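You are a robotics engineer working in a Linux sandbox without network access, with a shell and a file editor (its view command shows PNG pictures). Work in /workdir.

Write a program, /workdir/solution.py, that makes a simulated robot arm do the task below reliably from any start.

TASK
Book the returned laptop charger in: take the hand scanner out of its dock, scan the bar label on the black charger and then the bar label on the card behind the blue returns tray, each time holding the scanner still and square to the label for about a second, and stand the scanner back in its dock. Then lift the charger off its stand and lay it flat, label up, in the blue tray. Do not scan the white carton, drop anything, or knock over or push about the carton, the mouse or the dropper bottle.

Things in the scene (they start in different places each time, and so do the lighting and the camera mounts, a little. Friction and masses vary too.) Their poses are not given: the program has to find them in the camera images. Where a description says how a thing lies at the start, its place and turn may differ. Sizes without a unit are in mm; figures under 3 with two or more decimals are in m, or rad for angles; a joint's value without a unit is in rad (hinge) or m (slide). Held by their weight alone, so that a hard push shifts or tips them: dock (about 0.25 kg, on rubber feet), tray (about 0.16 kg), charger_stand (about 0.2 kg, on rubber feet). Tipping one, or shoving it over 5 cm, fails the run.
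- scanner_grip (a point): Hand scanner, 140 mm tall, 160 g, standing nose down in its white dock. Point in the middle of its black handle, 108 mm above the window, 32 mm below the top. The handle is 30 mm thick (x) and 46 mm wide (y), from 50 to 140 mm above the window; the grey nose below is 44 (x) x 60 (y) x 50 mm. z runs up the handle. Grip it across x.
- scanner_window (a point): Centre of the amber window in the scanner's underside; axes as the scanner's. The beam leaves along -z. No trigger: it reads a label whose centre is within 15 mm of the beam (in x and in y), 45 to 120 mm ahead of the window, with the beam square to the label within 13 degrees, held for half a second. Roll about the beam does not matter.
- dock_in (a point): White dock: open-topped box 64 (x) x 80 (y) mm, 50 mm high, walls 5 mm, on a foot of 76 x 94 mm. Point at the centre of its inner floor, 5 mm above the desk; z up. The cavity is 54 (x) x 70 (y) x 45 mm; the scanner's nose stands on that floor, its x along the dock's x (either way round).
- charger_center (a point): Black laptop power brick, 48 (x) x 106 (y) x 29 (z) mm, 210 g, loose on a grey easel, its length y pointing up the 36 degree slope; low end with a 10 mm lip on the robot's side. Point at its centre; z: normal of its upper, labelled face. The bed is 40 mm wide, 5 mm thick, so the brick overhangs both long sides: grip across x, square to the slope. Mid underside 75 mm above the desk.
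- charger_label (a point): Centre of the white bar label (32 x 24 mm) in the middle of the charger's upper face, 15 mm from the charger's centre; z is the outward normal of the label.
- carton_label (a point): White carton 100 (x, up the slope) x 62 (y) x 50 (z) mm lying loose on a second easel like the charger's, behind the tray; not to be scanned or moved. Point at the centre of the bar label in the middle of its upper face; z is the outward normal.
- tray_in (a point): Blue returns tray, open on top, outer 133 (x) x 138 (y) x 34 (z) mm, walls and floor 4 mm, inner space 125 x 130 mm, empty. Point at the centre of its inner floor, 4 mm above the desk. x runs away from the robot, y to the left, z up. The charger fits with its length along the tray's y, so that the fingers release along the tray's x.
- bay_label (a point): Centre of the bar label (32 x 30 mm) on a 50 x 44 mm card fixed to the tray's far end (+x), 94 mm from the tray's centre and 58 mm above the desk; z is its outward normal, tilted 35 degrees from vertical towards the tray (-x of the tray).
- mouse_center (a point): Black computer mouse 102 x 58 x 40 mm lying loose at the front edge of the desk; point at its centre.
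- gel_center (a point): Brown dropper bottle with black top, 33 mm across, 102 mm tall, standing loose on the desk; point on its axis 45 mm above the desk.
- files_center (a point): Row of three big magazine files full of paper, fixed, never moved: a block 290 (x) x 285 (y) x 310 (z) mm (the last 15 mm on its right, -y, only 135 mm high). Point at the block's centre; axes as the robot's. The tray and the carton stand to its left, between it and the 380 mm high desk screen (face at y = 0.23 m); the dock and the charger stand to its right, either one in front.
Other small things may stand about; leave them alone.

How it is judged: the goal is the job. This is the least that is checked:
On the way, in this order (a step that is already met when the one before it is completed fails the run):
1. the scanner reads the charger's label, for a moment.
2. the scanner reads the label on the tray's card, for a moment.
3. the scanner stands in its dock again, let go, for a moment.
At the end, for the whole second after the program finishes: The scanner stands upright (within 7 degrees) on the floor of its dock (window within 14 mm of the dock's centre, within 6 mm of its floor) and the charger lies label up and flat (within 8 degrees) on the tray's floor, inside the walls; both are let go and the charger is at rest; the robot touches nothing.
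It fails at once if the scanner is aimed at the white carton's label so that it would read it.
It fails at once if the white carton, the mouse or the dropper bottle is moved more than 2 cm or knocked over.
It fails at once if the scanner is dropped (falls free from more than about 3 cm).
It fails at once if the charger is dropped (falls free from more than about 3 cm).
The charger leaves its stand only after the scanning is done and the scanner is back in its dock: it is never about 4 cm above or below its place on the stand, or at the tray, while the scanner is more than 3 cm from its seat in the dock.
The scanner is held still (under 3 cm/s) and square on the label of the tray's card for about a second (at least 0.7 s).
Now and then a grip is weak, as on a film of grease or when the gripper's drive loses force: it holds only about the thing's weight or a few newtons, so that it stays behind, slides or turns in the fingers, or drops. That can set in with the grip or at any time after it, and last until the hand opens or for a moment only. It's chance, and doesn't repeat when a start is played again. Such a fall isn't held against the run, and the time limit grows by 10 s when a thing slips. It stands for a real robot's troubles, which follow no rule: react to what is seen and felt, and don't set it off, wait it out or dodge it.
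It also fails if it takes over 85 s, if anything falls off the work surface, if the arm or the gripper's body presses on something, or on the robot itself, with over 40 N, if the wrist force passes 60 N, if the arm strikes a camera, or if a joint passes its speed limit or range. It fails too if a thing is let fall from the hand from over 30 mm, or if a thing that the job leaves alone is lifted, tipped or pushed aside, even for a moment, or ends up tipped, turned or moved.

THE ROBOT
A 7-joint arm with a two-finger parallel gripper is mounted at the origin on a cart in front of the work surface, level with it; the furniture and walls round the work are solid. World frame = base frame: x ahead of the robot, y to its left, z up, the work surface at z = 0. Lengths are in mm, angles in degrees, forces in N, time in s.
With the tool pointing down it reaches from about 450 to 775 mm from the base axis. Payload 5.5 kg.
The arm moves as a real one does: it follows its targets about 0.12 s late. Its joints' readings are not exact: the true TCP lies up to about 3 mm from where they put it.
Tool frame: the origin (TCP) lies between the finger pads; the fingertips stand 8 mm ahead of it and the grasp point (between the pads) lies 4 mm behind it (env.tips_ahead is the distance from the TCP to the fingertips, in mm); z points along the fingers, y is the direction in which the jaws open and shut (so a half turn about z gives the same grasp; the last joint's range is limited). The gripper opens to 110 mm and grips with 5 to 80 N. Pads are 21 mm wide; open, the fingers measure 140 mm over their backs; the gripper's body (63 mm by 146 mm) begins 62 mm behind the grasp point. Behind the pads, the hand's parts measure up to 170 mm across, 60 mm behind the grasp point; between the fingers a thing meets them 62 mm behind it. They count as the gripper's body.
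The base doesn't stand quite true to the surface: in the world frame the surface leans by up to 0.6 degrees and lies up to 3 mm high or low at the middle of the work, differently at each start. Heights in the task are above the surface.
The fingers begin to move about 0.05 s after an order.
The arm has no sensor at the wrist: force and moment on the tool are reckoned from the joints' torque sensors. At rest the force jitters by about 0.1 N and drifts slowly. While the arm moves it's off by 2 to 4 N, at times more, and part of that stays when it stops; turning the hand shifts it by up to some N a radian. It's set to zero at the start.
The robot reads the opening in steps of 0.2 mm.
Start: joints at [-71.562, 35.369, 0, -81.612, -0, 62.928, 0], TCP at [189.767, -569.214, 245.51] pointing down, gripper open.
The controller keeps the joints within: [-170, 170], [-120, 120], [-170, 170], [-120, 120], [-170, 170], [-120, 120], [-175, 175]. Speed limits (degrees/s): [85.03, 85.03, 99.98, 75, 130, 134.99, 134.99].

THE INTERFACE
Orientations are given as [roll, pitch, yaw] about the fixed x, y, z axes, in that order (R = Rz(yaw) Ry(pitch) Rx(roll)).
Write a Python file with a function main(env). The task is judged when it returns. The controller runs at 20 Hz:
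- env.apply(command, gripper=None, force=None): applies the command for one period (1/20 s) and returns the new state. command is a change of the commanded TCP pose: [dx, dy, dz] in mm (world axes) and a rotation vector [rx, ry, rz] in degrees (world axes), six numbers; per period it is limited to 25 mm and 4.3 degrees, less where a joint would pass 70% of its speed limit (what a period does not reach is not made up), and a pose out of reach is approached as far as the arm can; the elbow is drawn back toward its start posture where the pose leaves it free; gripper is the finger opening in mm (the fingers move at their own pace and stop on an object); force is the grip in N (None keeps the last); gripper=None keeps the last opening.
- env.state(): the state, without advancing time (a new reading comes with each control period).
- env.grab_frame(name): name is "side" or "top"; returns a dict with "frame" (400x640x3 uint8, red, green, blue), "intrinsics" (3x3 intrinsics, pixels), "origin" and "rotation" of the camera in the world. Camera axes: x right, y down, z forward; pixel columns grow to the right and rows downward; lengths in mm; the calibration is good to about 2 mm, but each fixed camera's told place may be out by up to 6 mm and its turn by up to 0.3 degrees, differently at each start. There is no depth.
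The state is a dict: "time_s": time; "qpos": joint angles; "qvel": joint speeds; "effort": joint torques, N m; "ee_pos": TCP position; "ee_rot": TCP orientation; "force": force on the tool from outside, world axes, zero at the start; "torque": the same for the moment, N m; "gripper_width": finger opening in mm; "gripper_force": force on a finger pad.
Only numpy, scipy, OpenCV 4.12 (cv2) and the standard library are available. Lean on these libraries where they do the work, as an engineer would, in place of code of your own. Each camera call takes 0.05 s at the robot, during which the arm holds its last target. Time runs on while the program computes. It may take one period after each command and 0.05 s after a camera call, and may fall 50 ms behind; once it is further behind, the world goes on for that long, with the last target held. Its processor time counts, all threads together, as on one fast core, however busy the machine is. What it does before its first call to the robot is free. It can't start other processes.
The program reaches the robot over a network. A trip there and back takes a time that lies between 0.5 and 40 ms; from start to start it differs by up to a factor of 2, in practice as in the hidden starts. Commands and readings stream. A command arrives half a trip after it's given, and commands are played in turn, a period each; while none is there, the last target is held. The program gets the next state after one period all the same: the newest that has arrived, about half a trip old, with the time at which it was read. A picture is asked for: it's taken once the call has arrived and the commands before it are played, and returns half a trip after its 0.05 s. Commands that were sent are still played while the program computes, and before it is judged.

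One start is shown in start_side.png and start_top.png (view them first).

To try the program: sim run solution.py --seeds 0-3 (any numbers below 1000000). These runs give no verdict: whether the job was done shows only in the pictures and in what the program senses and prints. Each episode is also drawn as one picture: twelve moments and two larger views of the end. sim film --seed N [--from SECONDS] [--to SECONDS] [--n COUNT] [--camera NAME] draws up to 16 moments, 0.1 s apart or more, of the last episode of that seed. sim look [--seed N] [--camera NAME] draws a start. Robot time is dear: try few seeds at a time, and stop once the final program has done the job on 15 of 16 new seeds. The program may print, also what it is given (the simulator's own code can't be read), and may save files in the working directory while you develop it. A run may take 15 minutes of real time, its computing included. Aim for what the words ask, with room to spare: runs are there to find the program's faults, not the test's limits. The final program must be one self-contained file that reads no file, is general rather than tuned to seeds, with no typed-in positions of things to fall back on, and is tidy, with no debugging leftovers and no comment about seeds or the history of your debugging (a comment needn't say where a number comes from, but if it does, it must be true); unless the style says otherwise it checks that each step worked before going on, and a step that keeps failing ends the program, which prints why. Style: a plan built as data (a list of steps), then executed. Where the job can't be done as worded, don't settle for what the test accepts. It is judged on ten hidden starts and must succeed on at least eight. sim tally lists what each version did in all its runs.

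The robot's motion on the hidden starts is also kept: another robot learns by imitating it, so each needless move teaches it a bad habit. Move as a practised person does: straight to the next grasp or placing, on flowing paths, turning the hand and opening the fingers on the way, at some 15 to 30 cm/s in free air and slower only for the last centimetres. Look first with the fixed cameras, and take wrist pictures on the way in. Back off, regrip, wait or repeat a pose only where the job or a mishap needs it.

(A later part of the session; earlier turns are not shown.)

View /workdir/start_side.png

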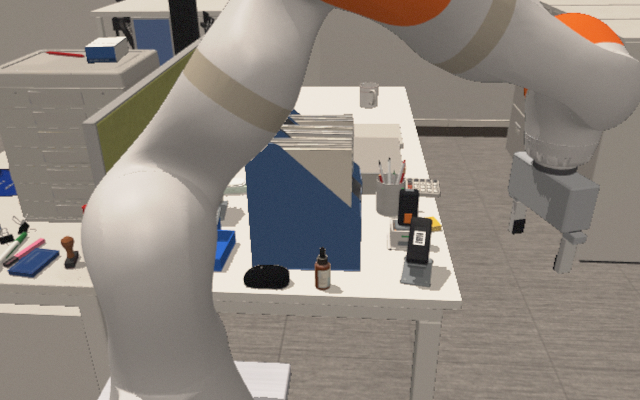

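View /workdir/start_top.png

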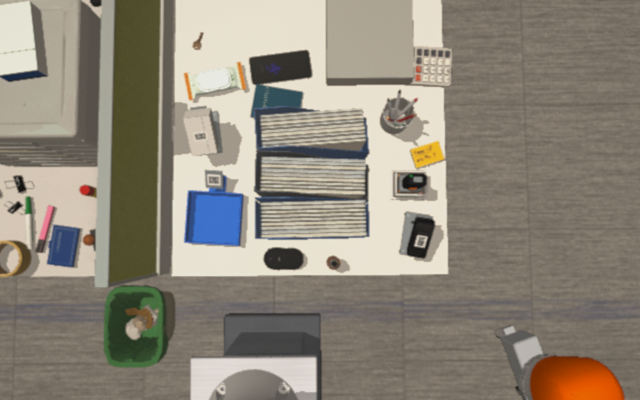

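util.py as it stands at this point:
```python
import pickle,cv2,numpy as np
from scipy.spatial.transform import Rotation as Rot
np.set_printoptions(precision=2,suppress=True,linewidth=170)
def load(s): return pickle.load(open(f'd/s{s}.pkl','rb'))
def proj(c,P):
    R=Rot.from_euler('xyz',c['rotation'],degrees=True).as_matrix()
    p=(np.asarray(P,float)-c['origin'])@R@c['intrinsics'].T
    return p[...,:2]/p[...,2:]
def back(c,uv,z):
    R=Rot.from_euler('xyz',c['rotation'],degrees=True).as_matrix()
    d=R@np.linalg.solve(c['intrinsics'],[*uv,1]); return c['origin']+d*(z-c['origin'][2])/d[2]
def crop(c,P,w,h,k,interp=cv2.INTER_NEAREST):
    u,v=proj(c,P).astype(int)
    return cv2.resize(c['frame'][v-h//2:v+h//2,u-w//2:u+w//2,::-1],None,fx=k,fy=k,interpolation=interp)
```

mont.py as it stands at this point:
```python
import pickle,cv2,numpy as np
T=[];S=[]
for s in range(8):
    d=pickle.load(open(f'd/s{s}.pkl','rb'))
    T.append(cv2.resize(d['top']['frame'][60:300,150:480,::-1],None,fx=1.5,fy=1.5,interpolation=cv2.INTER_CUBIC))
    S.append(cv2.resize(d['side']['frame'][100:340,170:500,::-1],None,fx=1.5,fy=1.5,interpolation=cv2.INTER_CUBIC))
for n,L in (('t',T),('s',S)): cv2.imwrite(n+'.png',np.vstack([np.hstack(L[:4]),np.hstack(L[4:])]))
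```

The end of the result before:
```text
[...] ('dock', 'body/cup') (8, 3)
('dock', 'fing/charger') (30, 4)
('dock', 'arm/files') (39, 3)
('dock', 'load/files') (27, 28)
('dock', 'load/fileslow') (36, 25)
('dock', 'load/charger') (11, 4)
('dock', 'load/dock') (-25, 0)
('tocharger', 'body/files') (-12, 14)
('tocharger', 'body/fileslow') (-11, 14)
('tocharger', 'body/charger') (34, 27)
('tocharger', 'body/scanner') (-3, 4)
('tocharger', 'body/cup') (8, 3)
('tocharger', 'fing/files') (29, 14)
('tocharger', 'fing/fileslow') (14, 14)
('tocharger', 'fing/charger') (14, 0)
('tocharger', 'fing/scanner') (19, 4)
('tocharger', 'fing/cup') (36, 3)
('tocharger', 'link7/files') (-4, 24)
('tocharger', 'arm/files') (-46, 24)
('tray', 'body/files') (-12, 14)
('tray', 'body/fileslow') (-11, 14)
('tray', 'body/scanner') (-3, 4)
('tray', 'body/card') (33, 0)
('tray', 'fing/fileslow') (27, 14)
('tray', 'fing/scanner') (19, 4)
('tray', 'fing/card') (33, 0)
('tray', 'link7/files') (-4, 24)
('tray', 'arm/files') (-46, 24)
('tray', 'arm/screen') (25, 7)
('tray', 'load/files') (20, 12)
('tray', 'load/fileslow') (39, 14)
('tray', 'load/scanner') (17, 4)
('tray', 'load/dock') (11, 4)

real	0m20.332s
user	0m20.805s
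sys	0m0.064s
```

```bash
cd /workdir; cat > base4.py <<'E'

SCANNER_BODY=box(44,60,140,shift(z=70)); CHARGER_BODY=box(48,106,29)
def main(env):
    st=env.state(); hand=pose_from(st['ee_pos'],st['ee_rot'])
    top,side=Picture(env.grab_frame('top')),Picture(env.grab_frame('side'))
    S=survey(top,side,hand,st['gripper_width']); sc,ch,tr,files=S[:4]
    env.note('scene',tuple(S))
    cur=[hand]
    def go(v,grip=None,force=None):
        for h in trajectory(cur[0],v):
            env.apply([*(h[:3,3]-cur[0][:3,3]),*rotation_between(cur[0],h)],grip,force); cur[0]=h
    def hold(n,grip=None,force=None):
        for i in range(n): s=env.apply([0]*6,grip,force)
        p=pose_from(s['ee_pos'],s['ee_rot'])
        print('%.1f'%s['time_s'],(p[:3,3]-cur[0][:3,3]).round(1),rotation_between(cur[0],p).round(1),s['qpos'].round(),s['force'].round(1),s['gripper_width'],s['gripper_force'])
    def look(): env.grab_frame('top');env.grab_frame('side')
    g=choose_scanner_grasp(sc); cg=choose_charger_grasp(ch)
    a1=aiming_pose(ch@CHARGER_LABEL,heading_of(sc),g); a2=aiming_pose(tr@CARD_LABEL,heading_of(tr)+90,g)
    put=tr@shift(z=18.5)
    env.note('g',(g,cg))
    go(approach(sc@g,75),64,25); hold(4); look(); hold(12,0); look()
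    go(out_of_dock(sc,a1,g)); hold(6); look(); hold(8)
    go(over_files(files,a1@g,a2@g,g,SCANNER_BODY)+[Via(a2@g)]); hold(6); look(); hold(8)
    go(over_files(files,a2@g,sc@g,g,SCANNER_BODY)+[Via(raised(sc@g,90),30),Via(raised(sc@g,62),0,NEAR)]); hold(4); look()
    go([Via(raised(sc@g,38),0,40),Via(raised(sc@g,6),0,NEAR),Via(raised(sc@g,-1),0,15)]); hold(4); hold(8,76)
    go([Via(raised(sc@g,85),40,180)]+approach(ch@cg,100,60)); hold(4); look(); hold(12,0)
    go([Via(raised(ch@cg,60),40,180)]+over_files(files,ch@cg,put@cg,cg,CHARGER_BODY)+approach(raised(put@cg,40),60,60)); hold(4); look()
    go([Via(raised(put@cg,9),0,NEAR)])
    f0=env.state()['force'][2]
    for i in range(25):
        s=env.apply([0,0,-.8,0,0,0]); cur[0]=raised(cur[0],-.8)
        if s['force'][2]-f0>5: break
    print('touch',cur[0][2,3]-(put@cg)[2,3]); hold(4); hold(8,72)
    go([Via(raised(put@cg,100))]); hold(4); look()
E
cat > wrap.py <<'E'

import pickle as _pk
_main=main
class _Env:
    def __init__(s,e): s.e=e; s.log=[]; s.shots=[]; s.notes={}; s.tips_ahead=e.tips_ahead
    def state(s): return s.e.state()
    def apply(s,c,gripper=None,force=None):
        r=s.e.apply(c,gripper,force); s.log.append((np.array(c,float),gripper,force,r)); return r
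    def grab_frame(s,n):
        r=s.e.grab_frame(n); s.shots.append((n,r,s.e.state(),len(s.log))); return r
    def note(s,k,v): s.notes[k]=v
def main(env):
    e=_Env(env)
    try: _main(e)
    finally:
        if 'FINAL' in globals(): e.grab_frame('top'); e.grab_frame('side')
        k=int(e.shots[0][1]['origin'][0]*1000); print('KEY',k)
        _pk.dump(dict(log=e.log,shots=e.shots,notes=e.notes),open(f'd/k{k}.pkl','wb'))
E
cat > go.sh <<'E'
sim run $1 --seeds $2 > log; python3 - <<'F'
import re,os,pickle
t=open('log').read()
for s,i in re.findall(r'seed (\d+):.*?KEY (\d+)',t,re.S):
    os.rename(f'd/k{i}.pkl',f'd/r{s}.pkl'); r=pickle.load(open(f'd/r{s}.pkl','rb'))
    pickle.dump({r['shots'][0][0]:r['shots'][0][1],r['shots'][1][0]:r['shots'][1][1],'s':r['shots'][0][2]},open(f'd/s{s}.pkl','wb'))
F
grep -v KEY log
E
cat p1.py p2.py p3.py base4.py wrap.py > dev.py; sh go.sh dev.py 0-1
```

```text
seed 0: ran (29.6 s, 0.17 s of it while the program computed)
  peaks (forces smoothed over 0.04 s; joint_speed as a share of its limit): {'wrist_N': 53.88, 'joint_speed': 0.58}
  printed:
    2.8 [-0.1  0.   0.2] [0. 0. 0.] [-42.  78.   7. -26.  10.  96.  42.] [ 1.  -0.4  1.7] 63.888 0.0
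    3.5 [ 0.  0. -0.] [ 0. -0.  0.] [-42.  78.   7. -26.  10.  96.  42.] [ 1.  -0.5  1.6] 30.008 24.725993871688843
    6.1 [-0.  -0.  -0.1] [-0.  0. -0.] [-84.  42.  18. -86.  27.  79.  -6.] [-0.2 -0.6  2.1] 30.008 24.739240407943726
    6.6 [-0.  -0.  -0.1] [-0.  0. -0.] [-84.  42.  18. -86.  27.  79.  -6.] [-0.1 -0.8  2.3] 30.008 24.73952740430832
    10.4 [-0.1  0.1 -0. ] [0. 0. 0.] [ -10.   22.   26. -114.  -18.   39.   25.] [-7.7 -4.2 -2.8] 30.008 24.728041291236877
    10.9 [-0.1 -0.  -0.1] [-0.  0.  0.] [ -10.   22.   26. -114.  -18.   39.   25.] [-7.7 -4.  -2.7] 30.008 24.727964401245117
    14.9 [-0.1  0.   0.1] [0. 0. 0.] [-41.  74.   2. -25.  15. 101.  42.] [ 0.8 -0.4  0.8] 30.008 24.729520976543427
    16.8 [-0.  -0.1  0.7] [ 0. -0.  0.] [-42.  78.   6. -26.  12.  96.  42.] [-2.6  0.3 16.4] 30.008 24.729184806346893
    17.2 [-0.  0. -0.] [ 0. -0.  0.] [-42.  78.   6. -26.  11.  96.  42.] [ 0.7 -0.6  2.4] 75.988 0.0
    20.8 [-0.   0.1  0.2] [ 0.  0. -0.] [ -88.   53.   39. -104.   12.   21.  -88.] [-7.3 -4.1 -2.6] 75.988 0.0
    21.6 [-0.  0. -0.] [0. 0. 0.] [ -88.   53.   39. -104.   14.   21.  -89.] [-7.7 -3.6 -3.3] 46.94799999999999 24.98841404914856
    25.6 [-0.1  0.   0.2] [-0.  0.  0.] [  -5.   43.   20. -108.  -25.   34.  -61.] [ -5.4 -13.6  -1.4] 46.94799999999999 24.986203908920288
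    touch 0.9999999999999929
    26.9 [-0.1 -0.   0.7] [-0.  0.  0.] [   0.   47.   13. -107.  -20.   29.  -65.] [-19.2 -17.   52.5] 46.94799999999999 25.05067527294159
    27.3 [-0.  0. -0.] [-0.  0.  0.] [   1.   47.   12. -107.  -19.   28.  -67.] [ -5.1 -14.   -0.6] 71.874 0.0
    28.2 [ 0.1  0.  -0.2] [ 0. -0. -0.] [   0.   35.   13. -108.  -12.   39.  -72.] [ -5.2 -12.8  -0.9] 72.116 0.0
seed 1: ran (27.51 s, 0.29 s of it while the program computed)
  peaks (forces smoothed over 0.04 s; joint_speed as a share of its limit): {'wrist_N': 52.84, 'joint_speed': 0.52}
  printed:
    2.2 [-0.1  0.1  0.2] [0. 0. 0.] [-55.  57.   5. -68.  16.  73.  42.] [-2.3 -1.5 -3. ] 63.888 0.0
    3.0 [ 0. -0.  0.] [-0. -0. -0.] [-55.  57.   6. -68.  15.  72.  43.] [-2.6 -1.1 -3.2] 30.25 24.65403378009796
    4.6 [-0.1 -0.  -0.2] [-0.  0. -0.] [-72.  56.  22. -66.  33.  80.  24.] [-3.9 -1.4 -6.5] 30.25 24.675541520118713
    5.1 [-0.  -0.  -0.1] [-0.  0. -0.] [-73.  56.  22. -66.  33.  79.  24.] [-3.9 -1.4 -6.3] 30.25 24.675645232200623
    8.8 [-0.1  0.  -0. ] [ 0.  0. -0.] [  -7.   21.   26. -116.  -20.   38.   36.] [ 1.1  6.3 -0.5] 30.25 24.665037095546722
    9.4 [-0.1 -0.  -0.1] [-0.  0. -0.] [  -7.   21.   26. -116.  -20.   38.   36.] [ 0.9  6.1 -0.5] 30.25 24.665295481681824
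    13.3 [-0.1  0.1  0.1] [0. 0. 0.] [-51.  52.  -1. -68.  21.  79.  41.] [-2.5 -1.1 -3.6] 30.25 24.664528369903564
    15.2 [ 0.  -0.   0.7] [ 0. -0.  0.] [-54.  57.   5. -68.  16.  73.  42.] [-6.5 -0.7 18.2] 30.25 24.698823988437653
    15.6 [-0. -0.  0.] [-0.  0.  0.] [-55.  57.   5. -68.  16.  72.  42.] [-1.8 -1.6 -1.6] 75.988 0.0
    18.7 [-0.   0.1  0.2] [0. 0. 0.] [-68.  62.  36. -80.   6.  32. -78.] [-0.9  6.2  2. ] 75.988 0.0
    19.4 [-0.1 -0.  -0. ] [-0.  0. -0.] [-67.  61.  34. -80.   9.  32. -80.] [-1.2  5.2  1.3] 46.94799999999999 24.957777857780457
    23.5 [-0.1 -0.   0.2] [-0.  0.  0.] [   0.   41.   16. -110.  -21.   31.  -55.] [-3.3  9.5 -1.6] 46.94799999999999 24.955328106880188
    touch 0.19999999999999218
    24.8 [ 0.1 -0.   0.7] [-0.  0. -0.] [   4.   46.   11. -110.  -18.   26.  -57.] [-14.1   8.2  52.8] 46.94799999999999 25.05622386932373
    25.2 [-0. -0. -0.] [ 0.  0. -0.] [   5.   46.   10. -110.  -17.   26.  -59.] [-2.7  9.8  0.4] 71.874 0.0
    26.1 [ 0.1  0.  -0.2] [ 0. -0. -0.] [   3.   34.   12. -110.  -11.   37.  -63.] [-2.7  7.6 -0.5] 72.116 0.0
seed 0 drawn, picture: /workdir/pics/film_12_0.png
seed 1 drawn, picture: /workdir/pics/film_12_1.png
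2 run
```

View /workdir/pics/film_12_0.png

```bash
cd /workdir; cat > shots.py <<'E'
from util import *
import sys
rows=[]
for s in eval(sys.argv[1]):
    r=pickle.load(open(f'd/r{s}.pkl','rb'))
    for name in('top','side'):
        L=[]
        for n,sh,st,i in r['shots'][2:]:
            if n!=name: continue
            u,v=proj(sh,st['ee_pos']+[20,0,-30]).astype(int)
            im=cv2.getRectSubPix(sh['frame'][...,::-1].copy(),(90,110),(float(u),float(v)))
            im=cv2.resize(im,None,fx=2.7,fy=2.7,interpolation=cv2.INTER_CUBIC); cv2.putText(im,'%.1f'%st['time_s'],(3,15),0,.5,(0,0,255)); L.append(im)
        rows.append(np.hstack(L))
w=max(r.shape[1] for r in rows)
cv2.imwrite('t.png',np.vstack([np.pad(r,((0,0),(0,w-r.shape[1]),(0,0))) for r in rows]))
E
python3 shots.py 0,1; python3 - <<'E'
from util import *
r=pickle.load(open('d/r0.pkl','rb')); p=r['shots'][0][2]['ee_pos'].copy()
for c,g,f,s in r['log']:
    p+=c[:3]; t=s['time_s']
    if 2.2<t<4.2 or 14.8<t<17.2 or 25.5<t<27.2: print('%.2f'%t,p,s['ee_pos']-p,s['force'],s['torque'],round(s['gripper_width'],1),round(s['gripper_force'],1))
E
```

View /workdir/t.png

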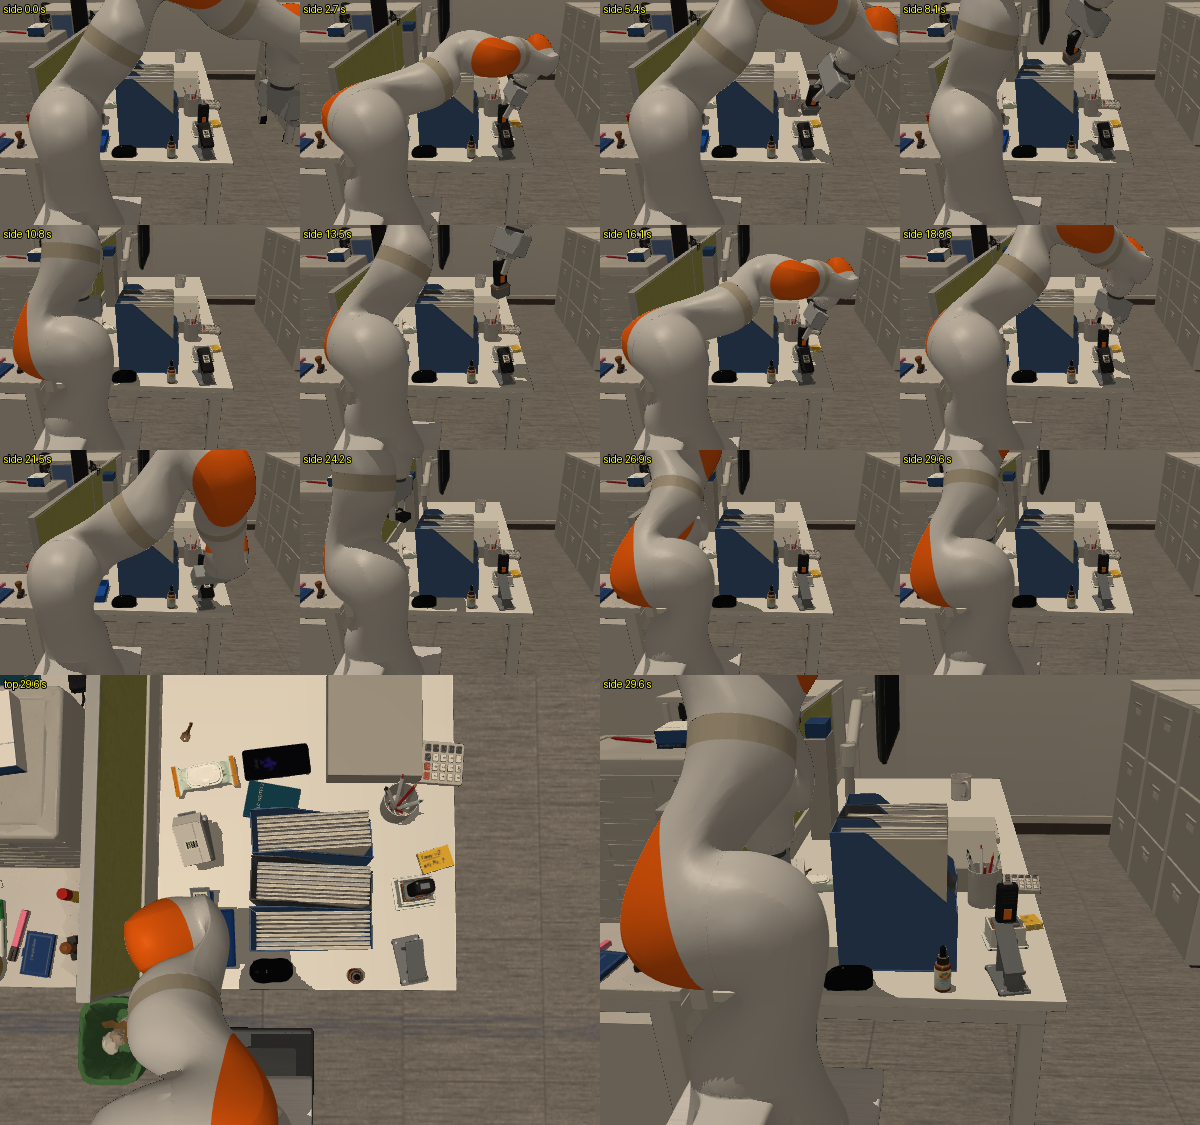

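```text
2.23 [ 589.09 -400.08  154.84] [-11.78  -5.41  21.14] [0.05 0.15 4.56] [-0.39  0.13  0.06] 63.9 0.0
2.28 [ 590.5  -399.48  143.87] [-7.49 -3.56 23.76] [2.07 1.59 4.35] [-0.16 -0.08 -0.16] 63.9 0.0
2.33 [ 590.65 -399.42  134.73] [-3.66 -1.79 22.79] [2.79 0.1  1.62] [-0.57 -0.22 -0.08] 63.9 0.0
2.38 [ 590.65 -399.42  125.94] [-1.55 -0.7  21.3 ] [1.24 0.72 0.87] [-0.45 -0.06 -0.07] 63.9 0.0
2.43 [ 590.65 -399.42  118.4 ] [-0.62 -0.24 19.28] [0.92 0.06 2.74] [-0.37  0.02 -0.04] 63.9 0.0
2.48 [ 590.65 -399.42  113.03] [-0.24 -0.07 15.98] [ 1.33 -1.02  0.17] [-0.7  -0.21 -0.05] 63.9 0.0
2.53 [ 590.65 -399.42  110.1 ] [-0.15  0.02 11.4 ] [ 0.22 -0.49  1.71] [-0.49  0.04 -0.  ] 63.9 0.0
2.58 [ 590.65 -399.42  108.68] [-0.14  0.09  7.13] [2.11 0.06 1.08] [-0.46 -0.21 -0.15] 63.9 0.0
2.63 [ 590.65 -399.42  108.68] [-0.15  0.1   3.38] [ 1.69 -0.42  0.91] [-0.57 -0.23 -0.12] 63.9 0.0
2.68 [ 590.65 -399.42  108.68] [-0.15  0.08  1.34] [ 1.02 -0.49  1.12] [-0.55 -0.12 -0.06] 63.9 0.0
2.73 [ 590.65 -399.42  108.68] [-0.12  0.04  0.48] [ 0.79 -0.64  1.44] [-0.6  -0.12 -0.04] 63.9 0.0
2.78 [ 590.65 -399.42  108.68] [-0.05  0.04  0.18] [ 0.98 -0.43  1.65] [-0.55 -0.08 -0.03] 63.9 0.0
2.96 [ 590.65 -399.42  108.68] [-0.01  0.01  0.01] [ 1.01 -0.47  2.29] [-0.55 -0.11 -0.05] 63.9 0.0
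3.01 [ 590.65 -399.42  108.68] [-0.    0.01  0.01] [ 1.01 -0.48  2.4 ] [-0.54 -0.1  -0.05] 57.1 0.0
3.06 [ 590.65 -399.42  108.68] [-0. -0.  0.] [ 1.01 -0.58  2.09] [-0.52 -0.13 -0.05] 41.1 0.0
3.11 [ 590.65 -399.42  108.68] [0.   0.   0.01] [ 0.93 -0.1   1.16] [-0.57 -0.09 -0.04] 30.0 24.7
3.16 [ 590.65 -399.42  108.68] [ 0.    0.01 -0.02] [ 0.97 -0.57  1.53] [-0.6  -0.16 -0.04] 30.0 24.7
3.21 [ 590.65 -399.42  108.68] [ 0.    0.   -0.02] [ 0.99 -0.56  1.58] [-0.58 -0.16 -0.04] 30.0 24.7
3.26 [ 590.65 -399.42  108.68] [ 0.01  0.   -0.01] [ 1.02 -0.46  1.75] [-0.6  -0.17 -0.05] 30.0 24.7
3.31 [ 590.65 -399.42  108.68] [ 0.    0.   -0.02] [ 1.02 -0.54  1.57] [-0.59 -0.15 -0.05] 30.0 24.7
3.36 [ 590.65 -399.42  108.68] [ 0.    0.   -0.02] [ 0.95 -0.56  1.7 ] [-0.6  -0.16 -0.05] 30.0 24.7
3.41 [ 590.65 -399.42  108.68] [-0.   -0.   -0.02] [ 0.87 -0.68  1.67] [-0.58 -0.15 -0.03] 30.0 24.7
3.46 [ 590.65 -399.42  108.68] [ 0.01  0.01 -0.02] [ 0.93 -0.46  1.85] [-0.59 -0.16 -0.04] 30.0 24.7
3.51 [ 590.65 -399.42  108.68] [ 0.01  0.01 -0.01] [ 1.02 -0.53  1.64] [-0.58 -0.15 -0.05] 30.0 24.7
3.68 [ 590.65 -399.42  110.16] [ 0.01  0.01 -1.48] [ 1.16 -0.45  1.11] [-0.63 -0.19 -0.06] 30.0 24.7
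3.73 [ 590.65 -399.42  113.18] [-0.04  0.02 -4.16] [ 1.16 -0.37 -1.3 ] [-0.75 -0.18 -0.07] 30.0 24.7
3.78 [ 590.65 -399.42  118.72] [-0.09  0.06 -8.36] [ 0.94 -0.98 -1.53] [-0.8  -0.15 -0.03] 30.0 24.7
3.83 [ 590.65 -399.42  126.52] [ -0.12   0.11 -13.23] [ 0.78 -1.07 -1.81] [-0.83 -0.14 -0.02] 30.0 24.7
3.88 [ 590.65 -399.42  135.47] [ -0.14   0.13 -17.23] [ 1.19 -0.84 -2.14] [-0.84 -0.21 -0.05] 30.0 24.7
3.93 [ 590.65 -399.42  144.43] [ -0.12   0.1  -19.33] [-0.71  0.6  -1.46] [-0.59  0.08  0.02] 30.0 24.7
3.98 [ 590.65 -399.42  153.39] [ -0.06   0.05 -20.18] [ 0.42  0.38 -0.13] [-0.57 -0.05 -0.05] 30.0 24.7
4.03 [ 590.65 -399.42  162.35] [  0.01   0.02 -20.48] [ 0.47  0.59 -0.15] [-0.59 -0.11 -0.07] 30.0 24.7
4.08 [ 590.19 -399.44  172.1 ] [  0.49   0.03 -21.37] [ 1.29 -0.28 -0.57] [-0.71 -0.21 -0.09] 30.0 24.7
4.13 [ 587.88 -399.59  183.63] [  2.64   0.14 -23.78] [ 2.35 -1.31 -0.6 ] [-0.83 -0.3  -0.09] 30.0 24.7
4.18 [ 583.93 -399.84  193.54] [  5.77   0.45 -23.91] [ 1.89  0.31 -1.58] [-0.69 -0.18 -0.09] 30.0 24.7
14.82 [ 590.65 -399.42  170.68] [-0.14  0.08  0.37] [ 0.85 -0.39  0.33] [-0.65 -0.1  -0.06] 30.0 24.7
14.87 [ 590.65 -399.42  170.68] [-0.08  0.04  0.07] [ 0.8  -0.36  0.82] [-0.64 -0.09 -0.04] 30.0 24.7
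15.03 [ 590.65 -399.42  169.69] [-0.03  0.01  0.9 ] [ 1.02 -0.58  1.22] [-0.64 -0.11 -0.05] 30.0 24.7
15.08 [ 590.65 -399.42  168.56] [ 0.   -0.01  1.76] [ 0.71 -0.35  1.66] [-0.62 -0.06 -0.03] 30.0 24.7
15.13 [ 590.65 -399.42  166.57] [ 0.01 -0.01  3.07] [ 0.04 -0.55  1.81] [-0.63  0.07  0.04] 30.0 24.7
15.18 [ 590.65 -399.42  164.59] [ 0.01 -0.03  3.88] [ 0.31 -0.62  1.98] [-0.63  0.04  0.02] 30.0 24.7
15.23 [ 590.65 -399.42  162.61] [ 0.02 -0.01  4.24] [ 0.97 -1.    1.87] [-0.61 -0.04 -0.04] 30.0 24.7
15.28 [ 590.65 -399.42  160.63] [ 0.   -0.01  4.39] [ 1.1  -1.04  1.25] [-0.71 -0.09 -0.01] 30.0 24.7
15.33 [ 590.65 -399.42  158.64] [-0.01 -0.    4.42] [ 0.78 -0.54  1.25] [-0.63 -0.04 -0.02] 30.0 24.7
15.38 [ 590.65 -399.42  156.66] [-0.02 -0.01  4.44] [-0.13 -1.48  0.38] [-0.83  0.02  0.08] 30.0 24.7
15.43 [ 590.65 -399.42  154.68] [-0.02 -0.    4.45] [ 0.57 -1.1   0.25] [-0.8  -0.09  0.02] 30.0 24.7
15.48 [ 590.65 -399.42  152.69] [-0.02 -0.    4.46] [-0.72 -0.52  1.1 ] [-0.66  0.13  0.09] 30.0 24.7
15.53 [ 590.65 -399.42  150.71] [-0.02  0.    4.46] [ 0.18 -1.2   0.38] [-0.8  -0.03  0.06] 30.0 24.7
15.58 [ 590.65 -399.42  148.73] [-0.02 -0.    4.46] [ 1.46 -1.11  0.53] [-0.78 -0.2  -0.05] 30.0 24.7
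15.63 [ 590.65 -399.42  146.75] [-0.02  0.    4.46] [ 2.21 -0.33  0.58] [-0.66 -0.27 -0.14] 30.0 24.7
15.68 [ 590.65 -399.42  143.68] [-0.02  0.    5.53] [2.49 0.42 1.  ] [-0.53 -0.29 -0.2 ] 30.0 24.7
15.73 [ 590.65 -399.42  139.31] [ 0.01 -0.02  7.63] [ 2.48 -0.04  1.89] [-0.56 -0.33 -0.2 ] 30.0 24.7
15.78 [ 590.65 -399.42  134.85] [ 0.04 -0.04  9.08] [1.   0.28 1.02] [-0.58 -0.12 -0.09] 30.0 24.7
15.83 [ 590.65 -399.42  130.39] [ 0.04 -0.04  9.76] [-0.61 -0.66  1.58] [-0.68  0.15  0.1 ] 30.0 24.7
15.88 [ 590.65 -399.42  125.93] [ 0.02 -0.03 10.01] [0.1  0.61 1.4 ] [-0.44  0.07 -0.04] 30.0 24.7
15.93 [ 590.65 -399.42  121.47] [ 0.01 -0.02 10.11] [0.81 1.65 0.6 ] [-0.39 -0.09 -0.15] 30.0 24.7
15.98 [ 590.65 -399.42  117.35] [ 0.   -0.01  9.8 ] [0.73 1.04 0.59] [-0.47 -0.07 -0.11] 30.0 24.7
16.03 [ 590.65 -399.42  115.11] [-0.01 -0.    7.7 ] [ 1.61 -0.35  0.65] [-0.61 -0.18 -0.11] 30.0 24.7
16.08 [ 590.65 -399.42  114.11] [-0.05  0.04  4.95] [ 1.04  0.43 -0.28] [-0.5  -0.12 -0.12] 30.0 24.7
16.13 [ 590.65 -399.42  113.36] [-0.1   0.07  3.04] [-0.15  0.11  0.  ] [-0.58  0.05 -0.01] 30.0 24.7
16.18 [ 590.65 -399.42  112.62] [-0.09  0.07  2.16] [ 0.95 -0.49  0.04] [-0.67 -0.13 -0.06] 30.0 24.7
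16.23 [ 590.65 -399.42  111.88] [-0.07  0.04  1.81] [ 0.57 -0.01  1.58] [-0.52  0.02 -0.03] 30.0 24.7
16.28 [ 590.65 -399.42  111.13] [-0.05  0.03  1.68] [0.02 0.05 1.29] [-0.53  0.05 -0.01] 30.0 24.7
16.33 [ 590.65 -399.42  110.39] [-0.03  0.02  1.63] [-0.54 -0.2   2.03] [-0.51  0.18  0.06] 30.0 24.7
16.38 [ 590.65 -399.42  109.65] [-0.03  0.01  1.63] [-0.38 -0.31  1.51] [-0.59  0.12  0.05] 30.0 24.7
16.43 [ 590.65 -399.42  109.16] [-0.03  0.01  1.36] [ 0.03 -0.49  1.24] [-0.59  0.03  0.  ] 30.0 24.7
16.48 [ 590.65 -399.42  108.79] [-0.04  0.01  1.05] [ 0.95 -0.09  0.87] [-0.56 -0.08 -0.08] 30.0 24.7
16.53 [ 590.65 -399.42  108.42] [-0.04  0.02  0.87] [ 0.92 -0.22  0.75] [-0.62 -0.14 -0.08] 30.0 24.7
16.58 [ 590.65 -399.42  108.05] [-0.03  0.02  0.8 ] [1.15 0.02 0.87] [-0.6  -0.13 -0.1 ] 30.0 24.7
16.63 [ 590.65 -399.42  107.68] [-0.04  0.01  0.86] [-0.5  -0.4   8.62] [-0.01  0.2   0.02] 30.0 24.7
16.68 [ 590.65 -399.42  107.68] [-0.02 -0.02  0.79] [-1.62 -0.08 13.01] [0.42 0.47 0.12] 30.0 24.7
16.73 [ 590.65 -399.42  107.68] [-0.02 -0.04  0.74] [-2.13  0.15 15.61] [0.65 0.62 0.15] 30.0 24.7
16.78 [ 590.65 -399.42  107.68] [-0.01 -0.05  0.74] [-2.42  0.06 16.14] [0.72 0.67 0.17] 30.0 24.7
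16.83 [ 590.65 -399.42  107.68] [-0.02 -0.05  0.74] [-2.57  0.32 16.37] [0.76 0.7  0.17] 30.0 24.7
16.88 [ 590.65 -399.42  107.68] [-0.02 -0.04  0.74] [-2.49  0.26 16.82] [0.8  0.74 0.19] 30.0 24.7
16.93 [ 590.65 -399.42  107.68] [ 0.05 -0.08  0.38] [ 1.08 -0.34  1.67] [-0.54 -0.12 -0.05] 36.8 0.0
16.98 [ 590.65 -399.42  107.68] [ 0.01 -0.02  0.07] [ 0.92 -0.34  1.95] [-0.56 -0.08 -0.02] 53.0 0.0
17.03 [ 590.65 -399.42  107.68] [-0.    0.    0.01] [ 0.76 -0.51  2.19] [-0.53 -0.06 -0.03] 67.8 0.0
17.08 [ 590.65 -399.42  107.68] [-0. -0.  0.] [ 0.84 -0.43  2.35] [-0.53 -0.09 -0.03] 73.1 0.0
17.13 [ 590.65 -399.42  107.68] [-0.    0.01  0.  ] [ 0.79 -0.44  2.24] [-0.53 -0.07 -0.04] 75.0 0.0
17.18 [ 590.65 -399.42  107.68] [0.   0.01 0.  ] [ 0.73 -0.51  2.24] [-0.52 -0.08 -0.04] 75.7 0.0
25.55 [475.03  91.09  59.3 ] [-0.21  0.01  0.54] [ -5.97 -13.56  -1.38] [-2.29  0.96 -0.67] 46.9 25.0
25.60 [475.03  91.09  59.3 ] [-0.14  0.    0.17] [ -5.36 -13.6   -1.37] [-2.3   0.85 -0.68] 46.9 25.0
25.77 [475.03  91.09  57.84] [-0.06  0.01  1.41] [ -5.45 -13.33  -0.17] [-2.3   0.87 -0.7 ] 46.9 25.0
25.82 [475.03  91.09  54.89] [-0.01  0.01  3.94] [ -5.55 -13.41   0.13] [-2.29  0.87 -0.68] 46.9 25.0
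25.88 [475.03  91.09  50.48] [0.05 0.01 6.97] [ -5.92 -13.15   0.3 ] [-2.28  0.96 -0.69] 46.9 25.0
25.93 [475.03  91.09  46.03] [0.08 0.02 8.8 ] [ -5.16 -13.43   0.15] [-2.28  0.84 -0.68] 46.9 25.0
25.98 [475.03  91.09  41.57] [0.07 0.01 9.64] [ -4.96 -13.61   0.41] [-2.34  0.72 -0.69] 46.9 25.0
26.02 [475.03  91.09  37.12] [0.04 0.01 9.98] [ -4.78 -12.14  -0.52] [-2.08  0.73 -0.62] 46.9 25.0
26.07 [475.03  91.09  32.71] [ 0.01  0.01 10.06] [ -4.33 -12.74  -1.63] [-2.16  0.73 -0.64] 46.9 25.0
26.12 [475.03  91.09  29.76] [-0.01  0.01  8.64] [ -4.52 -13.53  -2.42] [-2.3   0.77 -0.68] 46.9 25.0
26.18 [475.03  91.09  28.3 ] [-0.06  0.01  6.11] [ -5.3 -13.5  -3.2] [-2.31  0.89 -0.69] 46.9 25.0
26.23 [475.03  91.09  27.5 ] [-0.14  0.    3.86] [ -5.69 -13.59  -3.76] [-2.32  1.   -0.69] 46.9 25.0
26.27 [475.03  91.09  26.7 ] [-0.16 -0.    2.65] [ -5.62 -13.29  -3.89] [-2.22  0.99 -0.67] 46.9 25.0
26.32 [475.03  91.09  25.9 ] [-0.14 -0.01  2.12] [ -6.1  -13.64  -3.31] [-2.31  1.05 -0.69] 46.9 25.0
26.38 [475.03  91.09  25.1 ] [-0.1   0.    1.92] [ -5.61 -13.73  -2.72] [-2.34  1.01 -0.7 ] 46.9 25.0
26.43 [475.03  91.09  24.3 ] [-0.09  0.    1.84] [ -6.21 -14.31  -2.37] [-2.42  1.06 -0.72] 46.9 25.0
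26.48 [475.03  91.09  23.5 ] [-0.08  0.    1.81] [ -6.12 -14.31  -2.42] [-2.43  1.03 -0.73] 46.9 25.0
26.52 [475.03  91.09  22.7 ] [-0.07  0.01  1.8 ] [ -5.96 -13.6   -2.16] [-2.33  1.02 -0.69] 46.9 25.0
26.57 [475.03  91.09  21.9 ] [-0.06  0.    1.8 ] [ -5.92 -13.89  -1.93] [-2.36  1.02 -0.71] 46.9 25.0
26.62 [475.03  91.09  21.1 ] [-0.07  0.    1.79] [ -6.05 -14.62  -3.  ] [-2.44  1.12 -0.73] 46.9 25.0
26.68 [475.03  91.09  20.3 ] [-0.05 -0.01  1.81] [ -8.26 -16.76   9.43] [-2.54  1.36 -0.72] 46.9 25.0
26.73 [475.03  91.09  20.3 ] [-0.12 -0.05  1.26] [-17.23 -16.43  43.96] [-2.7   3.13 -0.73] 46.9 25.0
26.77 [475.03  91.09  20.3 ] [-0.09 -0.04  0.97] [-17.54 -16.45  45.94] [-2.84  3.21 -0.76] 46.9 25.0
26.82 [475.03  91.09  20.3 ] [-0.06 -0.03  0.79] [-18.35 -16.84  51.34] [-2.91  3.5  -0.78] 46.9 25.0
26.88 [475.03  91.09  20.3 ] [-0.05 -0.04  0.73] [-19.22 -17.03  52.54] [-2.97  3.66 -0.79] 46.9 25.1
26.93 [475.03  91.09  20.3 ] [-0.04 -0.03  0.74] [-19.64 -16.9   52.19] [-2.96  3.71 -0.78] 46.9 25.0
26.98 [475.03  91.09  20.3 ] [0.11 0.03 0.38] [ -4.74 -13.98  -0.61] [-2.41  0.91 -0.72] 53.7 0.0
27.02 [475.03  91.09  20.3 ] [0.06 0.01 0.12] [ -5.58 -14.16  -0.51] [-2.38  0.95 -0.7 ] 65.3 0.0
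27.07 [475.03  91.09  20.3 ] [0.01 0.   0.03] [ -5.45 -14.04  -0.61] [-2.39  0.92 -0.71] 69.7 0.0
27.12 [475.03  91.09  20.3 ] [0.   0.   0.01] [ -5.31 -14.15  -0.77] [-2.38  0.93 -0.71] 71.1 0.0
27.18 [475.03  91.09  20.3 ] [-0.01  0.   -0.  ] [ -5.2  -13.97  -0.61] [-2.36  0.92 -0.71] 71.6 0.0
```

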